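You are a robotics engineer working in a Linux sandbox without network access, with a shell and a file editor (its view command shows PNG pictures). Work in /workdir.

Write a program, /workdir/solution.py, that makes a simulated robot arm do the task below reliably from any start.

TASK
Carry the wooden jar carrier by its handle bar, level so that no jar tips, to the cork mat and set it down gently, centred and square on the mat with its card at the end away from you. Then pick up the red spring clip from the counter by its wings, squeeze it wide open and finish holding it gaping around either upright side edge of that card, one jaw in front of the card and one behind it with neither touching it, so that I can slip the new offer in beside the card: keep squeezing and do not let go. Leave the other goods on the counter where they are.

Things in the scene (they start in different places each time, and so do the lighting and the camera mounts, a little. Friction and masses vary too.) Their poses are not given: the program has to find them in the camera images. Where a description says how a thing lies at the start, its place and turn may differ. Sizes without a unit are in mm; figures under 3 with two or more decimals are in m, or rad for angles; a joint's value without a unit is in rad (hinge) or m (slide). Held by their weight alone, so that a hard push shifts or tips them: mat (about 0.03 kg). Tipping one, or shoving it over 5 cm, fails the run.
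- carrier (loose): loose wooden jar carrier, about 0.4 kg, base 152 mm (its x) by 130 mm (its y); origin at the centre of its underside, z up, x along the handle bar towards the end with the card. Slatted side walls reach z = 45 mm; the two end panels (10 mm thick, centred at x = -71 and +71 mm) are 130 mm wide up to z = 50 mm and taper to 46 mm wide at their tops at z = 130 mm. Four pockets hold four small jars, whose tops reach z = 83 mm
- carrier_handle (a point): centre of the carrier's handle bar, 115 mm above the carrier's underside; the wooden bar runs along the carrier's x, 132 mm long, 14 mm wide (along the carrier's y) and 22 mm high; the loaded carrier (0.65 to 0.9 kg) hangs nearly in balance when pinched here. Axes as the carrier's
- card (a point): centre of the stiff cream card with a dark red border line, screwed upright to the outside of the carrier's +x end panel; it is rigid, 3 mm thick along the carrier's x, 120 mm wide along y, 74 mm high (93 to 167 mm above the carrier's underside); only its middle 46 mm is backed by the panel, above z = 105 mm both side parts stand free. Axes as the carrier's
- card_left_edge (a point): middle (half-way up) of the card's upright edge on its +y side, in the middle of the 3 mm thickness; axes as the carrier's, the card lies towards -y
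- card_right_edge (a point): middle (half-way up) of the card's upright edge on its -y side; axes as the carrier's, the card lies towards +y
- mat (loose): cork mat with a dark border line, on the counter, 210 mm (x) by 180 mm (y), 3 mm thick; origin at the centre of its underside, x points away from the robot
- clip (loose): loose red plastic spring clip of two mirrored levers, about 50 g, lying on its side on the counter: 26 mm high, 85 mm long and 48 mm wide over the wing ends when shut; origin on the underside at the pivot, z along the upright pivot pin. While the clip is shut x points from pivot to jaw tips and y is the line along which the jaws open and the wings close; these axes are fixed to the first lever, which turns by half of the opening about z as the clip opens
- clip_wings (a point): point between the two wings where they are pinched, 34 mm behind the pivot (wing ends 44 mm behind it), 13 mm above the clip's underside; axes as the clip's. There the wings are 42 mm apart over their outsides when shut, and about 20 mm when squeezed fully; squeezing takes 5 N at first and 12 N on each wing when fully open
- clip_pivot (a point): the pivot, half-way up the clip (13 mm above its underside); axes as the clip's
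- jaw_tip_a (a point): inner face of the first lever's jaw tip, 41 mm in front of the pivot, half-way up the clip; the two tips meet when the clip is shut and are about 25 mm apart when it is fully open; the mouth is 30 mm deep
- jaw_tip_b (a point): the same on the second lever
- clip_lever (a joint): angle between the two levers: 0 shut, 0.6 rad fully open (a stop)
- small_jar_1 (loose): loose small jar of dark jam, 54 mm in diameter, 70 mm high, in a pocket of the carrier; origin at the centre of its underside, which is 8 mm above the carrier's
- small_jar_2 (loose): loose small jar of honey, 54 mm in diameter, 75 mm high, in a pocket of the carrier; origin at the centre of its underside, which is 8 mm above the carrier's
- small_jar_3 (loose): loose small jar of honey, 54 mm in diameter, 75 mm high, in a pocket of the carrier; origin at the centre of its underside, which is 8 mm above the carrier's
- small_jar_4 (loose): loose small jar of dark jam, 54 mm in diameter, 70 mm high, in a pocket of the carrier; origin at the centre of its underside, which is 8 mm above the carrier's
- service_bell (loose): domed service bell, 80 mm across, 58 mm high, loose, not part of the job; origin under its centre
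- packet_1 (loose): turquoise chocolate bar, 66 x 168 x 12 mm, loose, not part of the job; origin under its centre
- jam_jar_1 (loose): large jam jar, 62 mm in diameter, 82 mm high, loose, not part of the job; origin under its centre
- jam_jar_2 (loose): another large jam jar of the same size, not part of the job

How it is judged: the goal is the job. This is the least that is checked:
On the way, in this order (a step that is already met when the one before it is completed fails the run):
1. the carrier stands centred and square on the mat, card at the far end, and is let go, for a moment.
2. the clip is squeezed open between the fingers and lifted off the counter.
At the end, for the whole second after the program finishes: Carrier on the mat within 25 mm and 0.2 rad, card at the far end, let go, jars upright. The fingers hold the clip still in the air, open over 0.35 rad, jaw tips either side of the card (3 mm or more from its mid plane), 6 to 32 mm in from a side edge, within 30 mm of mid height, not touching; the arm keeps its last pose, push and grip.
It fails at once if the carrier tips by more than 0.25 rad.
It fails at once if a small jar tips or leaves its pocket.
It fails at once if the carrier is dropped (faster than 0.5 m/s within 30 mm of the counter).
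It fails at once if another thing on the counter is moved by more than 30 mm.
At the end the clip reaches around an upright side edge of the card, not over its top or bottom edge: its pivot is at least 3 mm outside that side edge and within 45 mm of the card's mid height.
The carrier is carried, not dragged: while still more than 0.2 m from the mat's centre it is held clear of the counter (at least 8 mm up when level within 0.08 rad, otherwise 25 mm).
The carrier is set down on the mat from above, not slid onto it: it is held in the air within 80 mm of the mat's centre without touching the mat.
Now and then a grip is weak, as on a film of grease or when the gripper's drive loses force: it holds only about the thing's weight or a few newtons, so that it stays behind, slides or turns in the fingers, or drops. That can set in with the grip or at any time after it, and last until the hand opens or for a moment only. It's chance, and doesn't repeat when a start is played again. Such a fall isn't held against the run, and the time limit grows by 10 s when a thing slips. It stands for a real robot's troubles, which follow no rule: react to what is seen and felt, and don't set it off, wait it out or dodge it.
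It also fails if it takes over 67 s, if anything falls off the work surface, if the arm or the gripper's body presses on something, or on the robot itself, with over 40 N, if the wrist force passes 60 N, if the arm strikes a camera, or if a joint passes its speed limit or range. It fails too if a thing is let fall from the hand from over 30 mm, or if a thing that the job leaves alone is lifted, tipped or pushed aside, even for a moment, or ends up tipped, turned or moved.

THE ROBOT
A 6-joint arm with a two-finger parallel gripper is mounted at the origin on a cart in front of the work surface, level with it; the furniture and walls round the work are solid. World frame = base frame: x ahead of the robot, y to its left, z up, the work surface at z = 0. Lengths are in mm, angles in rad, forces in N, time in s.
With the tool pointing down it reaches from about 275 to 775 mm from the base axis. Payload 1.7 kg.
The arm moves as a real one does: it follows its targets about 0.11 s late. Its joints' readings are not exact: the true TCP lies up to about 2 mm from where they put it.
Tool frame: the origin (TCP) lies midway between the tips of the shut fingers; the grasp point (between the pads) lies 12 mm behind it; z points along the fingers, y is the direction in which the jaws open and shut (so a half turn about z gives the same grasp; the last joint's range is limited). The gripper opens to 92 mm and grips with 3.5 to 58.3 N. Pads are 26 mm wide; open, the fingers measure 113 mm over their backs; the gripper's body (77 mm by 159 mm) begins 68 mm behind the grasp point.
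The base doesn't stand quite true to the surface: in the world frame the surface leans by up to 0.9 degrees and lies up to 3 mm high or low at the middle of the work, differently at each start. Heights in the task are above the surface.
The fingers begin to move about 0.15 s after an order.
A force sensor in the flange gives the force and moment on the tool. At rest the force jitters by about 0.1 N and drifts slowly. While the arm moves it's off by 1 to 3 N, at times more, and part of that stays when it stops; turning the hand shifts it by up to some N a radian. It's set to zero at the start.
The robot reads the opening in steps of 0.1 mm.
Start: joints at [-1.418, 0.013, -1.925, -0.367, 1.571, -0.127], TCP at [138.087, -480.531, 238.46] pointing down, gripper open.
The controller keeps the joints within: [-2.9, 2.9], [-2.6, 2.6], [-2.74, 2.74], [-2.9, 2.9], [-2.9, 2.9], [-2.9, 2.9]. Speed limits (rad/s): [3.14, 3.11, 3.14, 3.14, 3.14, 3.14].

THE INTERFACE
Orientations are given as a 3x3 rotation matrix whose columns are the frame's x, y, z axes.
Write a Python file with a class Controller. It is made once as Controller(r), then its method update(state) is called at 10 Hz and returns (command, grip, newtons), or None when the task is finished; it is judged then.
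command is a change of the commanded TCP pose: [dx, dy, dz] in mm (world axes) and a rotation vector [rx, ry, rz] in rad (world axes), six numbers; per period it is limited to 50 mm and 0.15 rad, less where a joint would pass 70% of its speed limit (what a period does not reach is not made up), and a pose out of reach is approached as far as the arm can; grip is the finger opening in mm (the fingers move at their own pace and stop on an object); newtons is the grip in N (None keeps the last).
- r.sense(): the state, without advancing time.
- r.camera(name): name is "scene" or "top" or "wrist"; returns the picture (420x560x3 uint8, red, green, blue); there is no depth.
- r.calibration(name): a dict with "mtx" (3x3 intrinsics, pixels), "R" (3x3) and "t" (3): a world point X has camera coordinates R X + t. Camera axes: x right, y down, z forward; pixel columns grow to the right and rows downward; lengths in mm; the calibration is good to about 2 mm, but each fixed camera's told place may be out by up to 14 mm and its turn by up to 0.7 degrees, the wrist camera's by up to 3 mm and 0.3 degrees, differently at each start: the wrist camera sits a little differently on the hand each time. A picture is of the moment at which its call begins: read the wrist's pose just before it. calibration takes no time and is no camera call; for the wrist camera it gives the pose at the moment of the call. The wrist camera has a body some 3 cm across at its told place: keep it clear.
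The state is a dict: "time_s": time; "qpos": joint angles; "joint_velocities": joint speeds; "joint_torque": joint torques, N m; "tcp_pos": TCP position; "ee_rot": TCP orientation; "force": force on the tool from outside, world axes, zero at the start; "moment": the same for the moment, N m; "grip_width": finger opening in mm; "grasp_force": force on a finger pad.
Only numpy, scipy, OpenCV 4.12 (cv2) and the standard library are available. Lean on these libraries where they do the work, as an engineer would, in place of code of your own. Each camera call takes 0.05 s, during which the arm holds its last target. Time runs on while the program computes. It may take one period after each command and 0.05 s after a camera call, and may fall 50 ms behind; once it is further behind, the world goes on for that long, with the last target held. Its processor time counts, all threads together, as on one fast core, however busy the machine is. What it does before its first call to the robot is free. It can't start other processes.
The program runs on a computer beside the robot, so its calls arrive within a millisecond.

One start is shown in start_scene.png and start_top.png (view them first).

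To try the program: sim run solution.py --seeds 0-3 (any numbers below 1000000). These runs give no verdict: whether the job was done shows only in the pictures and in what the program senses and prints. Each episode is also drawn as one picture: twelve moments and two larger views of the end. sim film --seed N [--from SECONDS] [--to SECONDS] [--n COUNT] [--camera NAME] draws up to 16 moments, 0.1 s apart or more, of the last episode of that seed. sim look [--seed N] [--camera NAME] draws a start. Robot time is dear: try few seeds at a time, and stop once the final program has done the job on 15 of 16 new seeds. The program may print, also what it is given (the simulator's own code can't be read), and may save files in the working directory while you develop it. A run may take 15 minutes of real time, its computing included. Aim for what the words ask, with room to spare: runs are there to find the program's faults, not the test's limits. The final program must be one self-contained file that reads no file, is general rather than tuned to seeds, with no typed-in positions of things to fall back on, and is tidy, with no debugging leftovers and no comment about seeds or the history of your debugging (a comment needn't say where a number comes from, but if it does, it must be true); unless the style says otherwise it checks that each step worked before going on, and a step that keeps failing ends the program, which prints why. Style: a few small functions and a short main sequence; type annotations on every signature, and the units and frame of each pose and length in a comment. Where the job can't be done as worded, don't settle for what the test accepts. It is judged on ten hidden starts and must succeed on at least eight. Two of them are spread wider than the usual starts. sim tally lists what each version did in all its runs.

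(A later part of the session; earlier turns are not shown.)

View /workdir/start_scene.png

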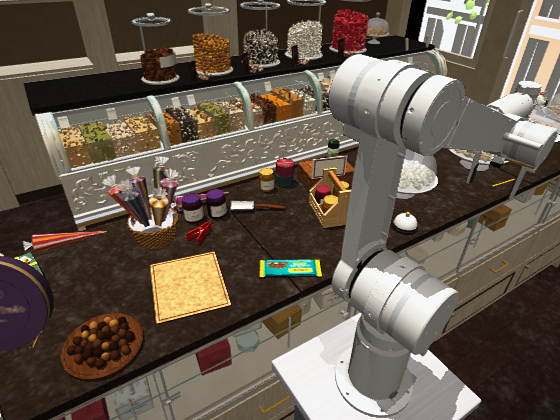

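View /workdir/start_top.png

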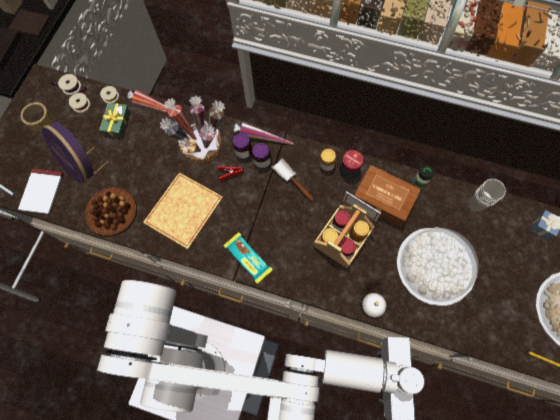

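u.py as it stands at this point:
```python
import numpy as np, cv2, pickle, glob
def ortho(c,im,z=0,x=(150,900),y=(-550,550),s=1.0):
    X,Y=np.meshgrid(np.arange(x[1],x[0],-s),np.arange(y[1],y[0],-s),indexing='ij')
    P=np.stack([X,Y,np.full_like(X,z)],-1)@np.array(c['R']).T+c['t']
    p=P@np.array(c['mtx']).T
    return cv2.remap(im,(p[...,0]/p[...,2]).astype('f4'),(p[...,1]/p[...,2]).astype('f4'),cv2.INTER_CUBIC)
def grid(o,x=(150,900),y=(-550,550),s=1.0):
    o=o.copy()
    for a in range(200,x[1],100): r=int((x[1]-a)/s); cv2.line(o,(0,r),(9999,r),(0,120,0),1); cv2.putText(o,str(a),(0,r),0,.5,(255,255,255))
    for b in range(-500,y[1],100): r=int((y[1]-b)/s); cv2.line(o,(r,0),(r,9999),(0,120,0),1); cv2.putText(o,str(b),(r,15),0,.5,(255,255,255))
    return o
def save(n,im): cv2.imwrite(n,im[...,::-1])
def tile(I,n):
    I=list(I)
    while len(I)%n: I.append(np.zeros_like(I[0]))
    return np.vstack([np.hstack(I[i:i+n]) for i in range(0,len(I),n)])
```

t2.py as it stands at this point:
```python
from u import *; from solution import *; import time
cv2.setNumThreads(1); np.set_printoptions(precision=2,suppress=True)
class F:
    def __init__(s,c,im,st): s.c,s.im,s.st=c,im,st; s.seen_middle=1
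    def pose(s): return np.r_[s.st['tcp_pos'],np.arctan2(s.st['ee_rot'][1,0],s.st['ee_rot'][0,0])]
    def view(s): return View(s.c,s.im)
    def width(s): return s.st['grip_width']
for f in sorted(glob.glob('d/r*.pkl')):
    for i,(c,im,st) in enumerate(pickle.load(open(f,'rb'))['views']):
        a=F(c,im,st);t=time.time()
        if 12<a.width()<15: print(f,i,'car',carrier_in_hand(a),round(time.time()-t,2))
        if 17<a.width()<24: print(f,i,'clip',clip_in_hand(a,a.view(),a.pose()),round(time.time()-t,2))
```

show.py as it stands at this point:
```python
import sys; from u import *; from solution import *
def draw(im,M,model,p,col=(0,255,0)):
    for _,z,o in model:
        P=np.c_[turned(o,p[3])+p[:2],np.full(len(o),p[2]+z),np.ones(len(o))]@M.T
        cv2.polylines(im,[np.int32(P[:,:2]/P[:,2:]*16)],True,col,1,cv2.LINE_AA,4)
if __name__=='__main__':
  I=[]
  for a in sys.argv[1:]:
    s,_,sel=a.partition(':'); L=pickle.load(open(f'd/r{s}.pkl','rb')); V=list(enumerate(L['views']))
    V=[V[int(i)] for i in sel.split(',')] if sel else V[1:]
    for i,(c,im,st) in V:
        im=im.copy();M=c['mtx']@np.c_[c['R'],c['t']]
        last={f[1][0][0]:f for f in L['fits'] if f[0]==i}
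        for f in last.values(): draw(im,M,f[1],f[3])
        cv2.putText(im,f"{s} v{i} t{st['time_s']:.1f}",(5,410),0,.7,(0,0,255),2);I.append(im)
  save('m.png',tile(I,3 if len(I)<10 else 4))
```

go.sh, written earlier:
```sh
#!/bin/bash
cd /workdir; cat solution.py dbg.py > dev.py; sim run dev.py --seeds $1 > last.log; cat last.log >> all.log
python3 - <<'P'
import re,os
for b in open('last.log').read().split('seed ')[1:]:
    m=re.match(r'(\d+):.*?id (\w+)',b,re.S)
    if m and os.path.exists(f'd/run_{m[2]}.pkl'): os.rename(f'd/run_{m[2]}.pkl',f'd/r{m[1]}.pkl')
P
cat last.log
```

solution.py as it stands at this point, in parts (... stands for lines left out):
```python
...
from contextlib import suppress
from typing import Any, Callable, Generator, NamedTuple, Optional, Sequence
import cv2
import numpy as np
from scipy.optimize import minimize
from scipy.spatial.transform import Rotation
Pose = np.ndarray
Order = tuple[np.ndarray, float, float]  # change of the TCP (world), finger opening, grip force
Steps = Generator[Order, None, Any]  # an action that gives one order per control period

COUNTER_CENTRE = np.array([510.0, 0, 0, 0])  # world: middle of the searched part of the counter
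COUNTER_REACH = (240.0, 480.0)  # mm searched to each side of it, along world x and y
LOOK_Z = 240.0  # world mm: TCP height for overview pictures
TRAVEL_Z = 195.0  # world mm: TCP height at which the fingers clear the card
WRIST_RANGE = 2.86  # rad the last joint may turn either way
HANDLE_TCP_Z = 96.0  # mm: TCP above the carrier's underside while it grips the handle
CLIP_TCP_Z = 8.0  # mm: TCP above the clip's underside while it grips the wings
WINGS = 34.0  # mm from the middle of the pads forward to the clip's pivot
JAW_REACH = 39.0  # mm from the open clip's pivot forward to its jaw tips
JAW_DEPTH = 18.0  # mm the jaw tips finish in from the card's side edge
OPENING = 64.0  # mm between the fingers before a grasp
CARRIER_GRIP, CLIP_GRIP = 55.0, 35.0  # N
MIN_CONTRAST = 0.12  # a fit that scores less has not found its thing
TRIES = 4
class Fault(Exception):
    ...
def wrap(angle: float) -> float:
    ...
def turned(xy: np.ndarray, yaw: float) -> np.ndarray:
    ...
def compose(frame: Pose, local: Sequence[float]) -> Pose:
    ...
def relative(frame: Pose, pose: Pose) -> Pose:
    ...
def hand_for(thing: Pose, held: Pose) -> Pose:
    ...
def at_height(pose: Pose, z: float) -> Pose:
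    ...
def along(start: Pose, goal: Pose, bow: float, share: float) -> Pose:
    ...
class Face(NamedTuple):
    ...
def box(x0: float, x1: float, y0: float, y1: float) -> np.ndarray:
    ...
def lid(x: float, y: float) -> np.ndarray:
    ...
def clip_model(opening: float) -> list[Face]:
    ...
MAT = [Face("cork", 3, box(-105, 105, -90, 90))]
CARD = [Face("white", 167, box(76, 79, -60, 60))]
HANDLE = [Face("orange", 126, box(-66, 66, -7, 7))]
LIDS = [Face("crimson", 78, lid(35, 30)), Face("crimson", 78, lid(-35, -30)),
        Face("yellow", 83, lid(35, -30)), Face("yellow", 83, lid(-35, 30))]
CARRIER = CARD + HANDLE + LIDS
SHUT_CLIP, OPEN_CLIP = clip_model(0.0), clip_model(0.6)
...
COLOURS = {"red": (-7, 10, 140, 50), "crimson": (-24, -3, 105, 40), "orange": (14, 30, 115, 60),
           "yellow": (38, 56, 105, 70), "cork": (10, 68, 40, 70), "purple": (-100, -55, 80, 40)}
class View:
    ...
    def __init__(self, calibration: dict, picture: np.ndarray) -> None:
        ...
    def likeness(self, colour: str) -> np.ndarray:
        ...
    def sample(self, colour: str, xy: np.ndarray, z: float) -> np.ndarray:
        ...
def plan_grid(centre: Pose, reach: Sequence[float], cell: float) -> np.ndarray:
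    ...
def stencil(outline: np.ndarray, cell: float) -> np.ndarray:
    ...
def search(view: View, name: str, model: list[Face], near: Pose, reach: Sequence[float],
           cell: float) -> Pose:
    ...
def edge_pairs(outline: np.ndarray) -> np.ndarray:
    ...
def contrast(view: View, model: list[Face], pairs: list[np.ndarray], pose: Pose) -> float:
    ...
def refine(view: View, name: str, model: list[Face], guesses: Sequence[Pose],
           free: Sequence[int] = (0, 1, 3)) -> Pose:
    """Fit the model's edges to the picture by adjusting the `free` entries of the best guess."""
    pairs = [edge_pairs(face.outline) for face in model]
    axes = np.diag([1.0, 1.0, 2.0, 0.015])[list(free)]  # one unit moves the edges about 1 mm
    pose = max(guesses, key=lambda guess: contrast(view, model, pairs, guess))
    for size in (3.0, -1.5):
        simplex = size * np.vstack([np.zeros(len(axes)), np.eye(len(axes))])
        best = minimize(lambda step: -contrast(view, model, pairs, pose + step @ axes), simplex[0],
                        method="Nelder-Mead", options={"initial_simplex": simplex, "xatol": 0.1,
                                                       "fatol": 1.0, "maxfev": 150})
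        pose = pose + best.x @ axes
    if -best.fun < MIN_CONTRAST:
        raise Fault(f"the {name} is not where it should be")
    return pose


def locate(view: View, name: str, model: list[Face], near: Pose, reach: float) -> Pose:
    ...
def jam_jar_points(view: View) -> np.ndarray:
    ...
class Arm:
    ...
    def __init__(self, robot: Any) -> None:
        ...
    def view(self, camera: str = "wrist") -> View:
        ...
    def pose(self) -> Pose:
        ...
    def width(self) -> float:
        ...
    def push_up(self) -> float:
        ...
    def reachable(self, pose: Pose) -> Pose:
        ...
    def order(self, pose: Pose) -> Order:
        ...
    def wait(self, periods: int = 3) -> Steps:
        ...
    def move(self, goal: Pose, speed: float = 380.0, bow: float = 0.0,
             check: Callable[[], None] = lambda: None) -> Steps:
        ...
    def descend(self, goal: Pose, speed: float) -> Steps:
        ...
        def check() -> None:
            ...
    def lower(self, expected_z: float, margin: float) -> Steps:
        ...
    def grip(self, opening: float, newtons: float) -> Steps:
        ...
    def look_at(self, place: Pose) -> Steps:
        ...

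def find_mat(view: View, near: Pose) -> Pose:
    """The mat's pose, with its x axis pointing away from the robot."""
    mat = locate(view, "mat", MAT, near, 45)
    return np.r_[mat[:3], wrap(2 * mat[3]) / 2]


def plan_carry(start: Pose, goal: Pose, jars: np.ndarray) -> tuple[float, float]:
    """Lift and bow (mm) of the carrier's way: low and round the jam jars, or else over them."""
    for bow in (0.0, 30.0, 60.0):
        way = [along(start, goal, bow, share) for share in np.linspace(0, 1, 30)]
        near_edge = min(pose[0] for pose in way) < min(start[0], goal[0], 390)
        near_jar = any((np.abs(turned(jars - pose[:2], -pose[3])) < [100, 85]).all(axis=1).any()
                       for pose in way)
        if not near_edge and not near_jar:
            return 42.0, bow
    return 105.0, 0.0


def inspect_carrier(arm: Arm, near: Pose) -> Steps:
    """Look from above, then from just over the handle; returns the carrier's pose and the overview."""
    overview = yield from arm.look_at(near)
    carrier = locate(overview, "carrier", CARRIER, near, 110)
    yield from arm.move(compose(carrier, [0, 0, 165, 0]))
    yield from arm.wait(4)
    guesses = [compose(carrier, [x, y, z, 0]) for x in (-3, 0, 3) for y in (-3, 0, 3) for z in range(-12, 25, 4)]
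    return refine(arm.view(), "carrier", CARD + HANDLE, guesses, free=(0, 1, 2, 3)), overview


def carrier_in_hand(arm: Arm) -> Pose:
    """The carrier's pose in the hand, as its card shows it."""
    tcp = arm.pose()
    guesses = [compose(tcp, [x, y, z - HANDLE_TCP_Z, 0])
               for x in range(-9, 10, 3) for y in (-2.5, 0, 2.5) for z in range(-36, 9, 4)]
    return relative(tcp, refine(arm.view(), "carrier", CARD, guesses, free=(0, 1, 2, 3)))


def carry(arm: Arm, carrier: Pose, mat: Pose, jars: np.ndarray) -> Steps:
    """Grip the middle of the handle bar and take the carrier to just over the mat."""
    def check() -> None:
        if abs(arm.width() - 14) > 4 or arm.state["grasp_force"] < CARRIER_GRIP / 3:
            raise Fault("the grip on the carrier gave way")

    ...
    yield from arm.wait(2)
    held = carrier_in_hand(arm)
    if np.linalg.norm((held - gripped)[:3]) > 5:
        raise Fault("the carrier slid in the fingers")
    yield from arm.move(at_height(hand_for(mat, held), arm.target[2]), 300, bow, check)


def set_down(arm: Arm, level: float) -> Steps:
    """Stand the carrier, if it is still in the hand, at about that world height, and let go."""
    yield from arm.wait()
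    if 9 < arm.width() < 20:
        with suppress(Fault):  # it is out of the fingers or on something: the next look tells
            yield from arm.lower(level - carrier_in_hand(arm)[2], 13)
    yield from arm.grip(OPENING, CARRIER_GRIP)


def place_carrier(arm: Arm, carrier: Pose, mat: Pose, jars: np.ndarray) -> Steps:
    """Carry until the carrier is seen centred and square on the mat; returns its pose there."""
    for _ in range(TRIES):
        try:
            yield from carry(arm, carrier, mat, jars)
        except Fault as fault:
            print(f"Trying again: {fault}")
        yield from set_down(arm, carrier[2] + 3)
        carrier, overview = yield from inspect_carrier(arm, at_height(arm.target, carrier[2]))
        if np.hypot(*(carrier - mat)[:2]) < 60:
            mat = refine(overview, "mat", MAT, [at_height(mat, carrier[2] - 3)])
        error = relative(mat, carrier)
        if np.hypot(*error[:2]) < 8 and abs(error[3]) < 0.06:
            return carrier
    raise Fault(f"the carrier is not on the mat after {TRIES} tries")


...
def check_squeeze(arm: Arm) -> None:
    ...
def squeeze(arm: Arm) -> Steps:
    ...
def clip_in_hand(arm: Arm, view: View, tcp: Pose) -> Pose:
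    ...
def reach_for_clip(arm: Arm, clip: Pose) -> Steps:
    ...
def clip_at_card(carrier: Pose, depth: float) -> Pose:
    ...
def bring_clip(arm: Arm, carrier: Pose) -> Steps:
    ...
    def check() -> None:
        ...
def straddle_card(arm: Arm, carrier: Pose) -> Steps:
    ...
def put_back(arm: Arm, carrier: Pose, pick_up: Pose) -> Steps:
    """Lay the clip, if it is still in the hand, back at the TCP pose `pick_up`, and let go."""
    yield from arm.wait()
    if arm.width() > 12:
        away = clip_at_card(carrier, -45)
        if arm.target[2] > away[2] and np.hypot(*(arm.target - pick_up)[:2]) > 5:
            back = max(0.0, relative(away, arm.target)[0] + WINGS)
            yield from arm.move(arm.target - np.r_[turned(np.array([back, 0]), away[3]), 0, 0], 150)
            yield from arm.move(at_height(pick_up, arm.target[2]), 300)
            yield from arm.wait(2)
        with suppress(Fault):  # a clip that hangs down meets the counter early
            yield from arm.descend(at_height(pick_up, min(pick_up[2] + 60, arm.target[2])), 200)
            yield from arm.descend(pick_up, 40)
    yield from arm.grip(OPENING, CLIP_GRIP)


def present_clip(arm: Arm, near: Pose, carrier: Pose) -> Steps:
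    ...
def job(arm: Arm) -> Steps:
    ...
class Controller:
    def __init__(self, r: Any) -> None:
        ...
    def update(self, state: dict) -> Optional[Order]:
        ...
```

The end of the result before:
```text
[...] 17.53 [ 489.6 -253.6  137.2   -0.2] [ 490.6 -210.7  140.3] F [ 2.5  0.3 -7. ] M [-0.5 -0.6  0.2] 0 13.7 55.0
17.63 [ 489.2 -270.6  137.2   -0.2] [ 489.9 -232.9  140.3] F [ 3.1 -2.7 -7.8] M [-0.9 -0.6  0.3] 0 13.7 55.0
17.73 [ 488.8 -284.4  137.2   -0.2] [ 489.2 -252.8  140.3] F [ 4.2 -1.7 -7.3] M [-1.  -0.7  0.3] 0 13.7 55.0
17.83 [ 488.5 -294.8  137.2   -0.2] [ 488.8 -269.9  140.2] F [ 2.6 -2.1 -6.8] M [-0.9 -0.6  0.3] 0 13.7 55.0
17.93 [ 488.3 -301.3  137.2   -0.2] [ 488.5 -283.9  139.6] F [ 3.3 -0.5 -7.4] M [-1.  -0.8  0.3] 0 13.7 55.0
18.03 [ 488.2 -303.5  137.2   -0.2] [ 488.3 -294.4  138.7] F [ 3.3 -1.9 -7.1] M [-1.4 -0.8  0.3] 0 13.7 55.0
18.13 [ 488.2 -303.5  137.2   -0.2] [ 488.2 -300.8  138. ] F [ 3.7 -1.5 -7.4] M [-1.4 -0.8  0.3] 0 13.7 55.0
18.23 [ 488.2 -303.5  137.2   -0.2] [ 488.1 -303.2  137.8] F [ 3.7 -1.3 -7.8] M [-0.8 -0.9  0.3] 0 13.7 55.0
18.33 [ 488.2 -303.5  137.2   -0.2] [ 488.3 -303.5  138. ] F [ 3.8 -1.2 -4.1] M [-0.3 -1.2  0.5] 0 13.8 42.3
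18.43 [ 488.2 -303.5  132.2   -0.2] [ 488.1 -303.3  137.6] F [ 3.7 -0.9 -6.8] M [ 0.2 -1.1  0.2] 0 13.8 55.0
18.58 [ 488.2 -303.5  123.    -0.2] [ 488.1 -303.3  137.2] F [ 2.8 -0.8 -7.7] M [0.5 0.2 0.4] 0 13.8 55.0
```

```bash
cd /workdir; python3 - <<'E'
s=open('solution.py').read()
def between(a,b,new):
    global s
    i=s.index(a);j=s.index(b,i); s=s[:i]+new+s[j:]
def rep(a,b):
    global s
    assert a in s,a; s=s.replace(a,b)
between("def plan_carry","def inspect_carrier",'''def plan_carry(start: Pose, goal: Pose, jars: np.ndarray) -> tuple[float, float]:
    """Lift and bow (mm) of the carrier's way.

    It bows away from the tall goods at the back, and stays low unless a jam jar is in the way."""
    bow = float(np.clip((start[0] + goal[0]) / 2 - LANE_X, 0, 0.15 * abs(goal[1] - start[1])))
    way = [along(start, goal, bow, share) for share in np.linspace(0, 1, 30)]
    blocked = any((np.abs(turned(jars - pose[:2], -pose[3])) < [100, 85]).all(axis=1).any() for pose in way)
    return (108.0 if blocked else 48.0), bow


''')
rep("WRIST_RANGE =","LANE_X = 410.0  # world mm: a way bowed this near the robot is still over the counter\nWRIST_RANGE =")
between("def carrier_in_hand","def set_down",'''def carrier_in_hand(arm: Arm, side_play: Sequence[float] = (0,)) -> Pose:
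    """The carrier's pose in the hand, as its card shows it; y is tried at `side_play` mm only."""
    tcp, view = arm.pose(), arm.view()
    guesses = [compose(tcp, [x, arm.seen_middle + y, z - HANDLE_TCP_Z, 0])
               for x in range(-9, 10, 3) for y in side_play for z in range(-36, 9, 2)]
    return relative(tcp, refine(view, "carrier", CARD, guesses, free=(0, 2, 3)))


def carry(arm: Arm, carrier: Pose, mat: Pose, jars: np.ndarray) -> Steps:
    """Grip the middle of the handle bar and take the carrier to just over the mat."""
    def check() -> None:
        if abs(arm.width() - 14) > 4:
            raise Fault("the handle is not between the fingers")

    yield from arm.descend(compose(carrier, [0, 0, HANDLE_TCP_Z, 0]), 150)
    yield from arm.wait(1)
    yield from arm.grip(0, CARRIER_GRIP)
    check()
    if arm.state["grasp_force"] < CARRIER_GRIP / 2:
        raise Fault("the grip on the handle is weak")
    gripped = carrier_in_hand(arm, np.arange(-4, 4.1, 0.5))
    arm.seen_middle = gripped[1]
    lift, bow = plan_carry(carrier, mat, jars)
    yield from arm.move(arm.target + [-5, 0, lift, 0], 120, check=check)
    yield from arm.wait(2)
    held = carrier_in_hand(arm)
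    if np.linalg.norm((held - gripped)[:3]) > 7:
        raise Fault("the carrier slid in the fingers")
    yield from arm.move(at_height(hand_for(mat, held), arm.target[2]), 300, bow, check)


''')
rep('''    """Fit the model's edges to the picture by adjusting the `free` entries of the best guess."""''','''    """Fit the model's edges to the picture, from the best of the guesses.

    `free` says what may change: 0 and 1 are the thing's own x and y, 2 its height, 3 its yaw."""''')
rep("best = minimize(lambda step: -contrast(view, model, pairs, pose + step @ axes), simplex[0],\n                        method=\"Nelder-Mead\", options={\"initial_simplex\": simplex, \"xatol\": 0.1,\n                                                       \"fatol\": 1.0, \"maxfev\": 150})\n        pose = pose + best.x @ axes",
"best = minimize(lambda step: -contrast(view, model, pairs, compose(pose, step @ axes)),\n                        simplex[0], method=\"Nelder-Mead\",\n                        options={\"initial_simplex\": simplex, \"xatol\": 0.1, \"fatol\": 1, \"maxfev\": 150})\n        pose = compose(pose, best.x @ axes)")
rep('''        if np.hypot(*(carrier - mat)[:2]) < 60:
            mat = refine(overview, "mat", MAT, [at_height(mat, carrier[2] - 3)])
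''','''        if np.hypot(*(carrier - mat)[:2]) < 60:  # has the mat shifted? Only its long sides show
            guesses = [compose(at_height(mat, carrier[2] - 3), [0, y, 0, 0]) for y in range(-15, 16, 3)]
            mat = refine(overview, "mat", MAT, guesses, free=(1, 3))
''')
rep("yield from arm.move(at_height(pick_up, arm.target[2]), 300)","yield from arm.move(at_height(pick_up, arm.target[2] + 40), 300)")
open('solution.py','w').write(s)
E
cat > t3.py <<'E'
from u import *; from solution import *
np.set_printoptions(precision=2,suppress=True)
for f in sorted(glob.glob('d/s0*')):
    v=View(*pickle.load(open(f,'rb'))['top'])
    mat=refine(v,'',MAT,[search(v,'',MAT,COUNTER_CENTRE,COUNTER_REACH,6)]);mat[3]=wrap(2*mat[3])/2
    car=search(v,'',CARRIER,COUNTER_CENTRE,COUNTER_REACH,6);clip=search(v,'',SHUT_CLIP[:2],COUNTER_CENTRE,COUNTER_REACH,3.5)
    t=compose(clip,[-34,0,0,0])
    P=np.array([compose(mat,[79,y,0,0])[:2] for y in range(-60,61,5)]+[compose(mat,[-76,y,0,0])[:2] for y in range(-45,46,5)]+[compose(mat,[x,y,0,0])[:2] for x in(-35,35) for y in(-57,57)])
    L=turned(P-t[:2],-t[3]); body=np.linalg.norm(np.maximum(abs(L)-[38.5,80],0),axis=1).min(); cam=np.linalg.norm(L[:25]-[78,-7],axis=1).min()-21
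    J=jam_jar_points(v); LJ=turned(J-t[:2],-t[3]); jb=np.linalg.norm(np.maximum(abs(LJ)-[38.5,80],0),axis=1).min(); jf=np.linalg.norm(np.maximum(abs(LJ)-[13,43],0),axis=1).min()
    print(f,'body',round(body),'cam',round(cam),'jar-body',round(jb),'jar-finger',round(jf),plan_carry(car,mat,J),car)
E
python3 t3.py; python3 t2.py | grep car
```

```text
d/s000.pkl body 97 cam 131 jar-body 128 jar-finger 157 (48.0, 52.5542923595433) [462.   234.     0.    -0.39]
d/s001.pkl body 171 cam 228 jar-body 133 jar-finger 175 (48.0, 32.9628630910114) [ 432.   -330.      0.      0.39]
d/s002.pkl body 221 cam 256 jar-body 74 jar-finger 105 (48.0, 75.60600360267497) [510.  186.    0.   -0.2]
d/s003.pkl body 118 cam 154 jar-body 0 jar-finger 30 (48.0, 56.020764801290284) [ 516. -270.    0.    0.]
d/s004.pkl body 164 cam 144 jar-body 83 jar-finger 127 (48.0, 70.71186787723056) [498.  174.    0.   -0.2]
d/s005.pkl body 48 cam 121 jar-body 33 jar-finger 78 (48.0, 66.02340139812219) [ 456.  -288.     0.    -0.2]
d/s006.pkl body 151 cam 216 jar-body 0 jar-finger 34 (48.0, 61.13437072432106) [456. 204.   0.   0.]
d/s007.pkl body 45 cam 157 jar-body 115 jar-finger 153 (48.0, 38.41699192505325) [ 444.  -312.     0.    -0.2]
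d/s008.pkl body 120 cam 238 jar-body 2 jar-finger 40 (48.0, 65.25661799218278) [450.  204.    0.    0.2]
d/s009.pkl body 194 cam 154 jar-body 1 jar-finger 38 (48.0, 48.277643287936144) [ 438.  -234.     0.     0.2]
d/s010.pkl body 98 cam 67 jar-body 125 jar-finger 150 (48.0, 46.46450494943656) [468.  132.    0.   -0.2]
d/s011.pkl body 248 cam 253 jar-body 0 jar-finger 22 (48.0, 49.7288136690629) [438.   186.     0.    -0.39]
d/s012.pkl body 43 cam 112 jar-body 0 jar-finger 24 (48.0, 59.35063274202582) [ 480.  -264.     0.    -0.2]
d/s013.pkl body 114 cam 75 jar-body 80 jar-finger 112 (48.0, 62.523810963153664) [ 444.  -282.     0.    -0.2]
d/s014.pkl body 187 cam 144 jar-body 150 jar-finger 195 (48.0, 35.77505743212191) [ 450.  -288.     0.     0.2]
d/s015.pkl body 77 cam 178 jar-body 104 jar-finger 129 (48.0, 16.47736456347917) [450.   252.     0.    -0.39]
d/s016.pkl body 26 cam 98 jar-body 100 jar-finger 126 (48.0, 32.23385028881631) [ 444.  -270.     0.    -0.2]
d/s017.pkl body 229 cam 284 jar-body 10 jar-finger 44 (48.0, 27.22601931173) [468. 162.   0.   0.]
d/s018.pkl body 87 cam 58 jar-body 6 jar-finger 48 (48.0, 81.21336316933758) [ 516.  -318.     0.    -0.2]
d/s019.pkl body 155 cam 153 jar-body 71 jar-finger 99 (48.0, 56.733367640124925) [ 462.  -318.     0.    -0.2]
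d/r1.pkl 4 car [  -0.29    1.   -100.11    0.01] 0.01
d/r1.pkl 5 car [  -0.19    1.   -100.23    0.01] 0.01
d/r1.pkl 6 car [  -0.25    1.   -100.1     0.01] 0.01
d/r16.pkl 4 car [  0.19   1.   -97.05   0.  ] 0.01
d/r16.pkl 5 car [  0.53   1.   -97.17   0.  ] 0.01
d/r16.pkl 6 car [  0.32   1.   -96.96   0.  ] 0.01
d/r16.pkl 7 car [ -0.3    1.   -97.05   0.  ] 0.01
d/r17.pkl 4 car [ -0.53   1.   -96.88   0.  ] 0.01
d/r17.pkl 5 car [ -0.12   1.   -97.18   0.  ] 0.01
d/r17.pkl 6 car [ -0.28   1.   -97.63   0.  ] 0.01
d/r17.pkl 7 car [ -0.66   1.   -97.2    0.  ] 0.01
d/r2.pkl 4 car [ -0.51   1.   -96.58  -0.  ] 0.01
d/r2.pkl 5 car [ -0.26   1.   -96.8   -0.  ] 0.01
d/r2.pkl 6 car [ -0.42   1.   -97.28  -0.  ] 0.01
d/r2.pkl 7 car [ -0.73   1.   -97.02  -0.  ] 0.01
d/r3.pkl 4 car [  0.24   1.   -94.45  -0.  ] 0.01
d/r3.pkl 5 car [  0.39   1.   -94.47   0.  ] 0.01
d/r3.pkl 6 car [  0.19   1.   -94.37  -0.  ] 0.01
d/r4.pkl 4 car [  0.02   1.   -96.89   0.  ] 0.01
d/r4.pkl 5 car [  0.27   1.   -96.51   0.  ] 0.01
d/r4.pkl 6 car [  0.17   1.   -95.78   0.  ] 0.01
d/r4.pkl 9 car [ -0.23   1.   -97.6    0.  ] 0.01
d/r4.pkl 10 car [ -0.04   1.   -97.84   0.  ] 0.01
d/r4.pkl 11 car [  -0.11    1.   -102.86    0.  ] 0.01
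d/r5.pkl 4 car [ -0.22   1.   -97.83  -0.  ] 0.01
d/r5.pkl 5 car [  0.05   1.   -97.81  -0.  ] 0.01
d/r5.pkl 6 car [ -0.21   1.   -98.    -0.  ] 0.01
d/r6.pkl 4 car [ -0.37   1.   -98.09  -0.  ] 0.01
d/r6.pkl 5 car [  0.11   1.   -98.53  -0.  ] 0.01
d/r6.pkl 6 car [ -0.31   1.   -98.44  -0.  ] 0.01
d/r7.pkl 4 car [  0.36   1.   -96.34   0.01] 0.01
d/r7.pkl 5 car [  0.56   1.   -96.57   0.01] 0.01
d/r7.pkl 6 car [  0.36   1.   -96.47   0.01] 0.01
d/r8.pkl 4 car [  0.18   1.   -98.37   0.  ] 0.01
d/r8.pkl 5 car [  0.58   1.   -98.33   0.  ] 0.01
d/r8.pkl 6 car [  0.1    1.   -98.71   0.  ] 0.01
```

```bash
cd /workdir; python3 - <<'E'
s=open('solution.py').read()
def between(a,b,new):
    global s
    i=s.index(a);j=s.index(b,i); s=s[:i]+new+s[j:]
def rep(a,b):
    global s
    assert a in s,a; s=s.replace(a,b)
between("def carrier_in_hand","def carry",'''def carrier_in_hand(arm: Arm) -> Pose:
    """The carrier's pose in the hand, as its card and handle show it."""
    tcp, view = arm.pose(), arm.view()
    guesses = [compose(tcp, [x, y, z - HANDLE_TCP_Z, 0])
               for x in range(-9, 10, 3) for y in range(-3, 4) for z in range(-36, 9, 3)]
    return relative(tcp, refine(view, "carrier", CARD + HANDLE, guesses, free=(0, 1, 2, 3)))


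''')
rep("carrier_in_hand(arm, np.arange(-4, 4.1, 0.5))","carrier_in_hand(arm)")
rep("CLIP_TCP_Z = 8.0","CLIP_TCP_Z = 11.0")
open('solution.py','w').write(s)
E
OMP_NUM_THREADS=1 python3 t2.py | grep car
```

```text
d/r1.pkl 4 car [ -0.34   2.92 -97.64   0.  ] 0.06
d/r1.pkl 5 car [ -0.19   2.9  -97.86   0.  ] 0.05
d/r1.pkl 6 car [ -0.23   2.95 -97.79   0.  ] 0.06
d/r16.pkl 4 car [  0.16   1.45 -97.07  -0.  ] 0.06
d/r16.pkl 5 car [  0.49   1.61 -97.09  -0.  ] 0.06
d/r16.pkl 6 car [  0.28   1.43 -97.01  -0.  ] 0.06
d/r16.pkl 7 car [ -0.27   1.48 -97.16   0.  ] 0.06
d/r17.pkl 4 car [ -0.46   1.37 -97.13  -0.  ] 0.06
d/r17.pkl 5 car [ -0.16   1.43 -97.27  -0.  ] 0.05
d/r17.pkl 6 car [ -0.33   1.37 -97.53  -0.  ] 0.06
d/r17.pkl 7 car [ -0.69   1.71 -97.29  -0.  ] 0.06
d/r2.pkl 4 car [ -0.46   0.5  -96.77  -0.  ] 0.05
d/r2.pkl 5 car [ -0.34   0.48 -97.17  -0.  ] 0.06
d/r2.pkl 6 car [ -0.45   0.55 -97.05   0.  ] 0.05
d/r2.pkl 7 car [ -0.72   0.58 -97.04  -0.  ] 0.05
d/r3.pkl 4 car [  0.25   0.72 -94.44   0.  ] 0.05
d/r3.pkl 5 car [  0.36   0.9  -94.64   0.  ] 0.05
d/r3.pkl 6 car [  0.17   0.63 -94.31   0.  ] 0.05
d/r4.pkl 4 car [  0.06   0.89 -96.81   0.  ] 0.05
d/r4.pkl 5 car [  0.22   0.95 -97.04   0.  ] 0.06
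d/r4.pkl 6 car [  0.17   0.75 -96.66   0.  ] 0.05
d/r4.pkl 9 car [ -0.25   0.93 -97.63   0.  ] 0.05
d/r4.pkl 10 car [ -0.08   0.99 -97.86   0.  ] 0.06
d/r4.pkl 11 car [  -0.08    0.85 -102.87    0.  ] 0.06
d/r5.pkl 4 car [ -0.25   0.01 -97.19  -0.  ] 0.06
d/r5.pkl 5 car [  0.01   0.14 -97.42   0.  ] 0.06
d/r5.pkl 6 car [ -0.25   0.06 -97.51   0.  ] 0.05
d/r6.pkl 4 car [ -0.36   0.1  -97.83   0.  ] 0.06
d/r6.pkl 5 car [  0.13  -0.01 -98.04   0.  ] 0.06
d/r6.pkl 6 car [ -0.34   0.08 -98.15   0.  ] 0.06
d/r7.pkl 4 car [  0.32   1.59 -96.63   0.  ] 0.06
d/r7.pkl 5 car [  0.54   1.77 -96.72   0.  ] 0.06
d/r7.pkl 6 car [  0.31   1.63 -96.64   0.  ] 0.06
d/r8.pkl 4 car [  0.16   1.98 -98.15  -0.  ] 0.06
d/r8.pkl 5 car [  0.54   1.82 -98.36  -0.  ] 0.06
d/r8.pkl 6 car [  0.08   2.04 -98.39  -0.  ] 0.06
```

```bash
cd /workdir; cat > brief.sh <<'E'
grep -E "^seed [0-9]+:|peaks|Trying|Stopped|Squeezing|FAIL|Error|Trace" /workdir/last.log | sed 's/(forces smoothed.*limit)//'
E
./go.sh 9-15 >/dev/null; bash brief.sh; python3 show.py 9:-1 10:-1 11:-1 12:-1 13:-1 14:-1 15:-1
```

View /workdir/m.png

```text
seed 9: ran (30.99 s, 1.39 s of it while the program computed)
  peaks : {'wrist_N': 9.36, 'joint_speed': 0.43}
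seed 10: ran (27.98 s, 1.28 s of it while the program computed)
  peaks : {'wrist_N': 8.92, 'joint_speed': 0.41}
seed 11: ran (29.44 s, 1.34 s of it while the program computed)
  peaks : {'wrist_N': 9.75, 'joint_speed': 0.4}
seed 12: ran (28.45 s, 1.35 s of it while the program computed)
  peaks : {'wrist_N': 7.97, 'joint_speed': 0.4}
seed 13: ran (28.34 s, 1.24 s of it while the program computed)
  peaks : {'wrist_N': 8.82, 'joint_speed': 0.38}
seed 14: ran (17.37 s, 1.18 s of it while the program computed)
  peaks : {'wrist_N': 9.29, 'joint_speed': 0.4}
    Stopped: cannot find the carrier
seed 15: ran (6.62 s, 0.77 s of it while the program computed)
  peaks : {'wrist_N': 0.64, 'joint_speed': 0.28}
    5.3 v2 carrier FAIL
    Stopped: the carrier is not where it should be
```

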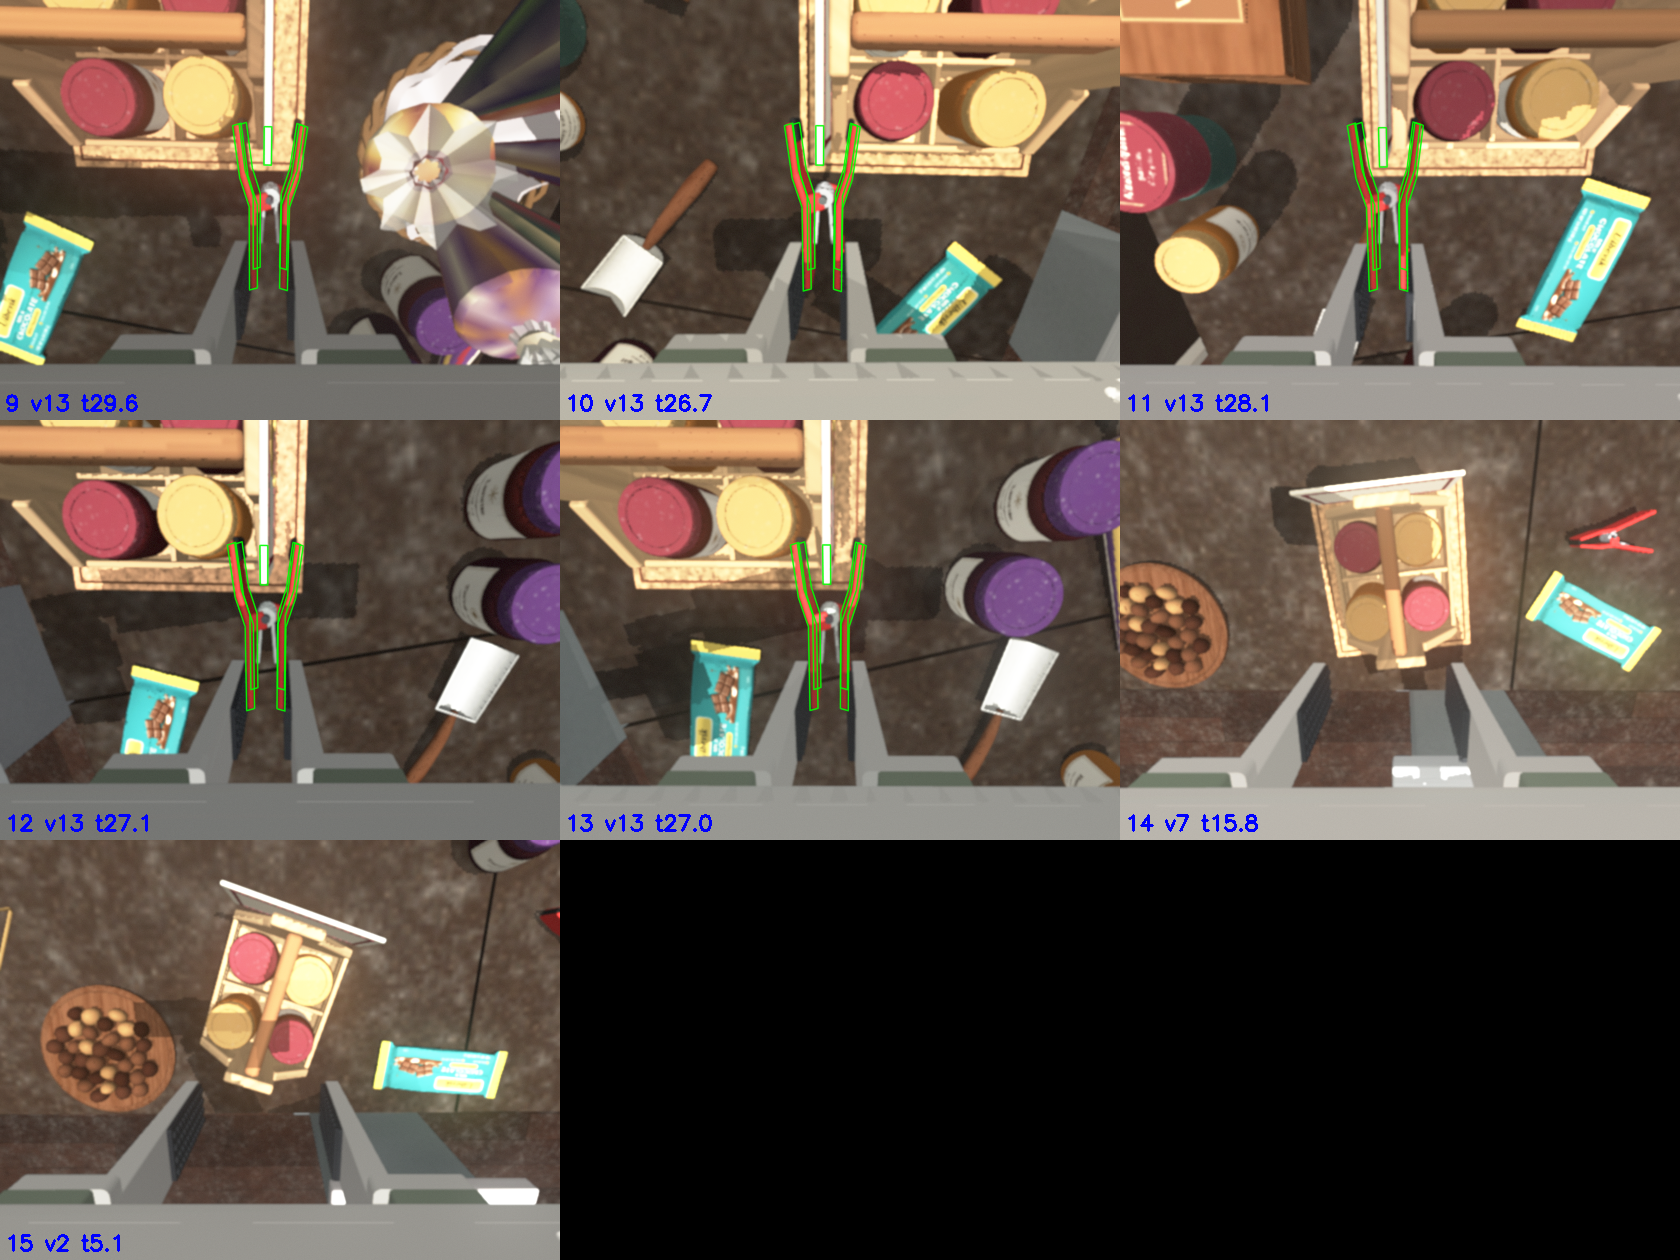

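```bash
cd /workdir; cat > t4.py <<'E'
from u import *; from solution import *
np.set_printoptions(precision=2,suppress=True,linewidth=200)
I=[]
for s,i in((14,7),(15,2),(3,7),(17,2)):
    c,im,st=pickle.load(open(f'd/r{s}.pkl','rb'))['views'][i];v=View(c,im);sl=np.s_[20:280,150:420]
    I+=[im[sl],cv2.applyColorMap(np.uint8(np.clip((v.hsv[0]+30)%360*255/90,0,255)),cv2.COLORMAP_JET)[sl][...,::-1],cv2.applyColorMap(np.uint8(v.hsv[1]*255),cv2.COLORMAP_JET)[sl][...,::-1]]+[np.dstack([np.uint8(v.likeness(k)*255)]*3)[sl] for k in('white','orange','crimson','yellow')]
    if s in(14,15):
        for p in ([(237,125),(305,188),(296,118),(248,190),(268,120),(278,210),(250,60)] if s==14 else [(253,118),(295,202),(308,140),(233,183),(285,120),(262,205),(300,70)]): print(s,p,im[p[1],p[0]],round(v.hsv[0][p[::-1]]),round(255*v.hsv[1][p[::-1]]))
save('m.png',tile(I,7))
V=pickle.load(open('d/r9.pkl','rb'))['views']; save('m2.png',tile([V[i][1] for i in (1,7,9,12,13,8)],3))
E
python3 t4.py
```

View /workdir/m.png

View /workdir/m2.png

```text
14 (237, 125) [149  82  79] 3 120
14 (305, 188) [250 133 137] 358 119
14 (296, 118) [219 172 112] 34 125
14 (248, 190) [205 159 104] 33 126
14 (268, 120) [183 132  93] 26 125
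14 (278, 210) [254 219 148] 40 106
14 (250, 60) [206 190 163] 38 53
15 (253, 118) [249 128 136] 356 124
15 (295, 202) [234 113 120] 357 132
15 (308, 140) [255 254 196] 59 59
15 (233, 183) [220 174 109] 35 129
15 (285, 120) [255 228 159] 43 96
15 (262, 205) [197 138  94] 26 133
15 (300, 70) [255 255 255] 0 0
```

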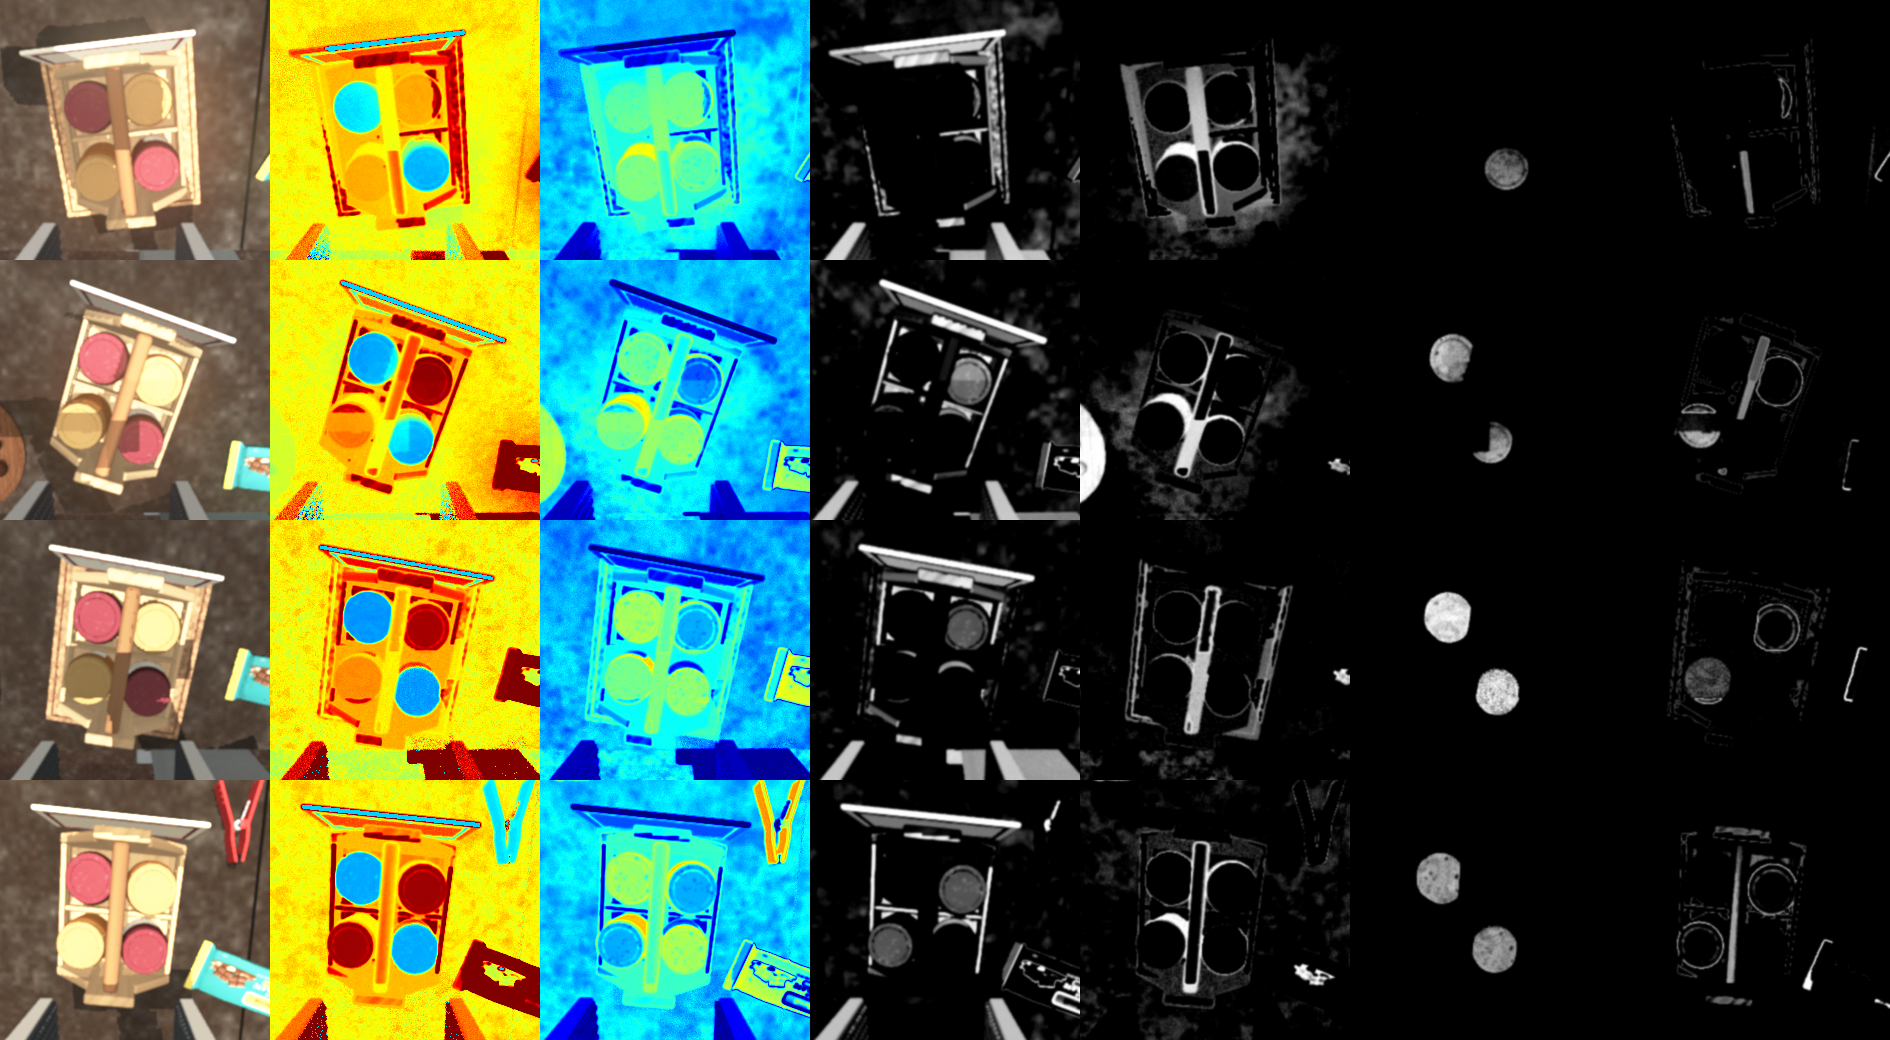

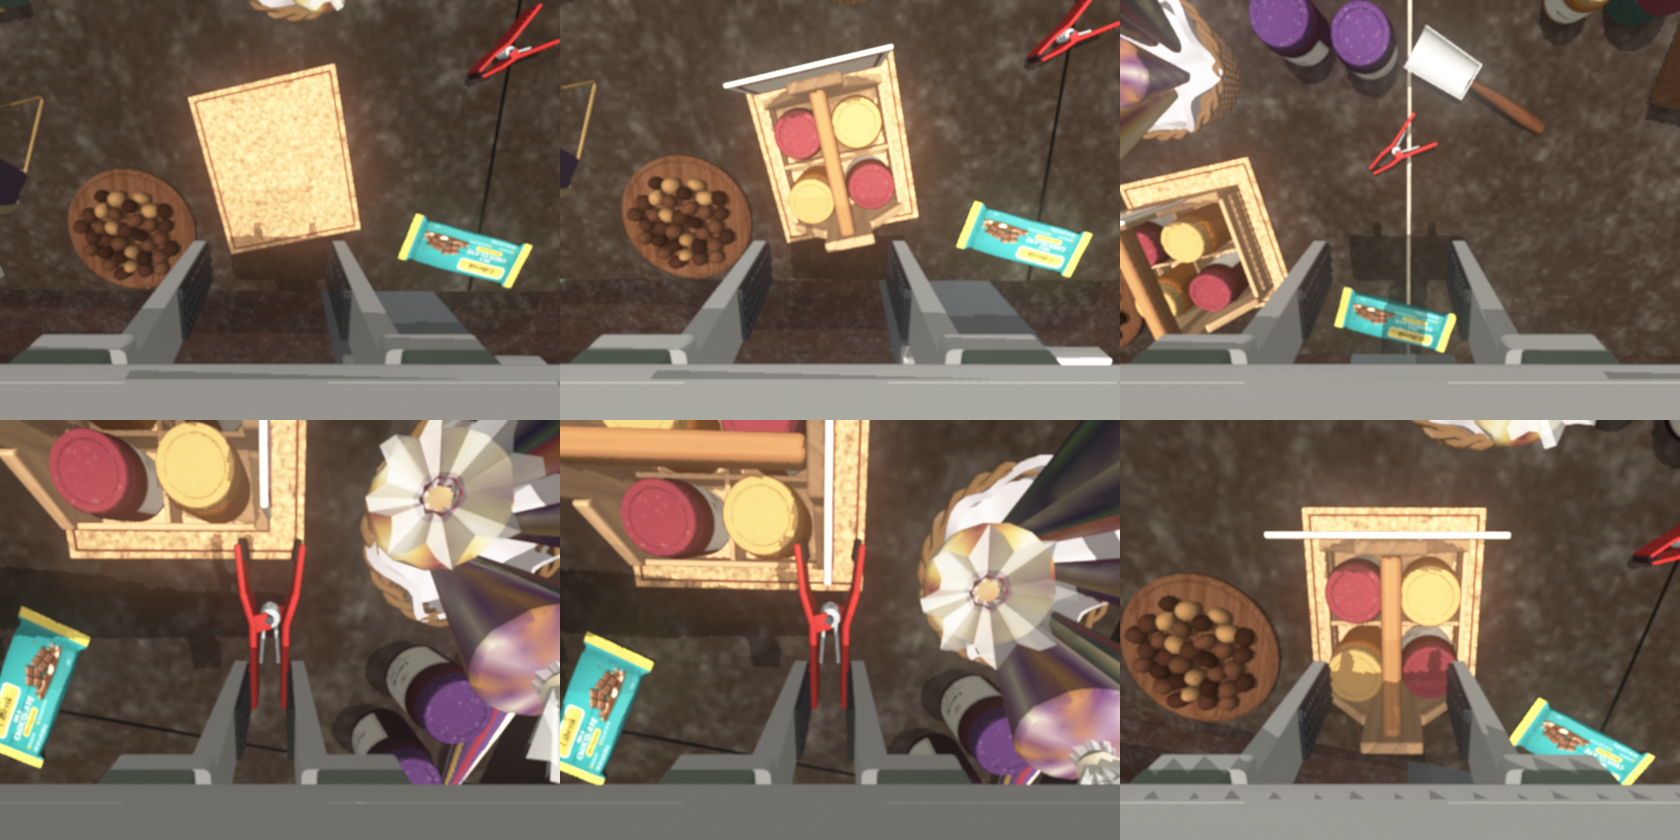

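```bash
cd /workdir; cat > t5.py <<'E'
from u import *
np.set_printoptions(precision=1,suppress=True)
V=pickle.load(open('d/r9.pkl','rb'))['views']
M=[V[i][0]['mtx']@np.c_[V[i][0]['R'],V[i][0]['t']] for i in(12,13)]
for a,b in(((440,75),(428,170)),((562,272),(538,345))):
    X=cv2.triangulatePoints(*M,np.array(a,float),np.array(b,float))[:,0];X=X[:3]/X[3];st=V[13][2];print(X,st['ee_rot'].T@(X-st['tcp_pos']),st['tcp_pos'])
D=pickle.load(open('d/s001.pkl','rb'))
save('m.png',np.hstack([cv2.resize(D['scene'][1][130:280,70:220],None,fx=5,fy=5,interpolation=cv2.INTER_CUBIC),cv2.resize(D['top'][1][60:210,120:270],None,fx=5,fy=5,interpolation=cv2.INTER_CUBIC)]))
E
python3 t5.py; sim film --seed 9 --from 28 --to 31 --n 4 --camera scene
```

View /workdir/m.png

```text
[606.7 232.  187. ] [ 60.3  57.6 -54. ] [564.7 160.1 132.7]
[665.3 180.  196.3] [ -3.9 102.7 -63.3] [564.7 160.1 132.7]
picture: /workdir/pics/part_0_9.png
```

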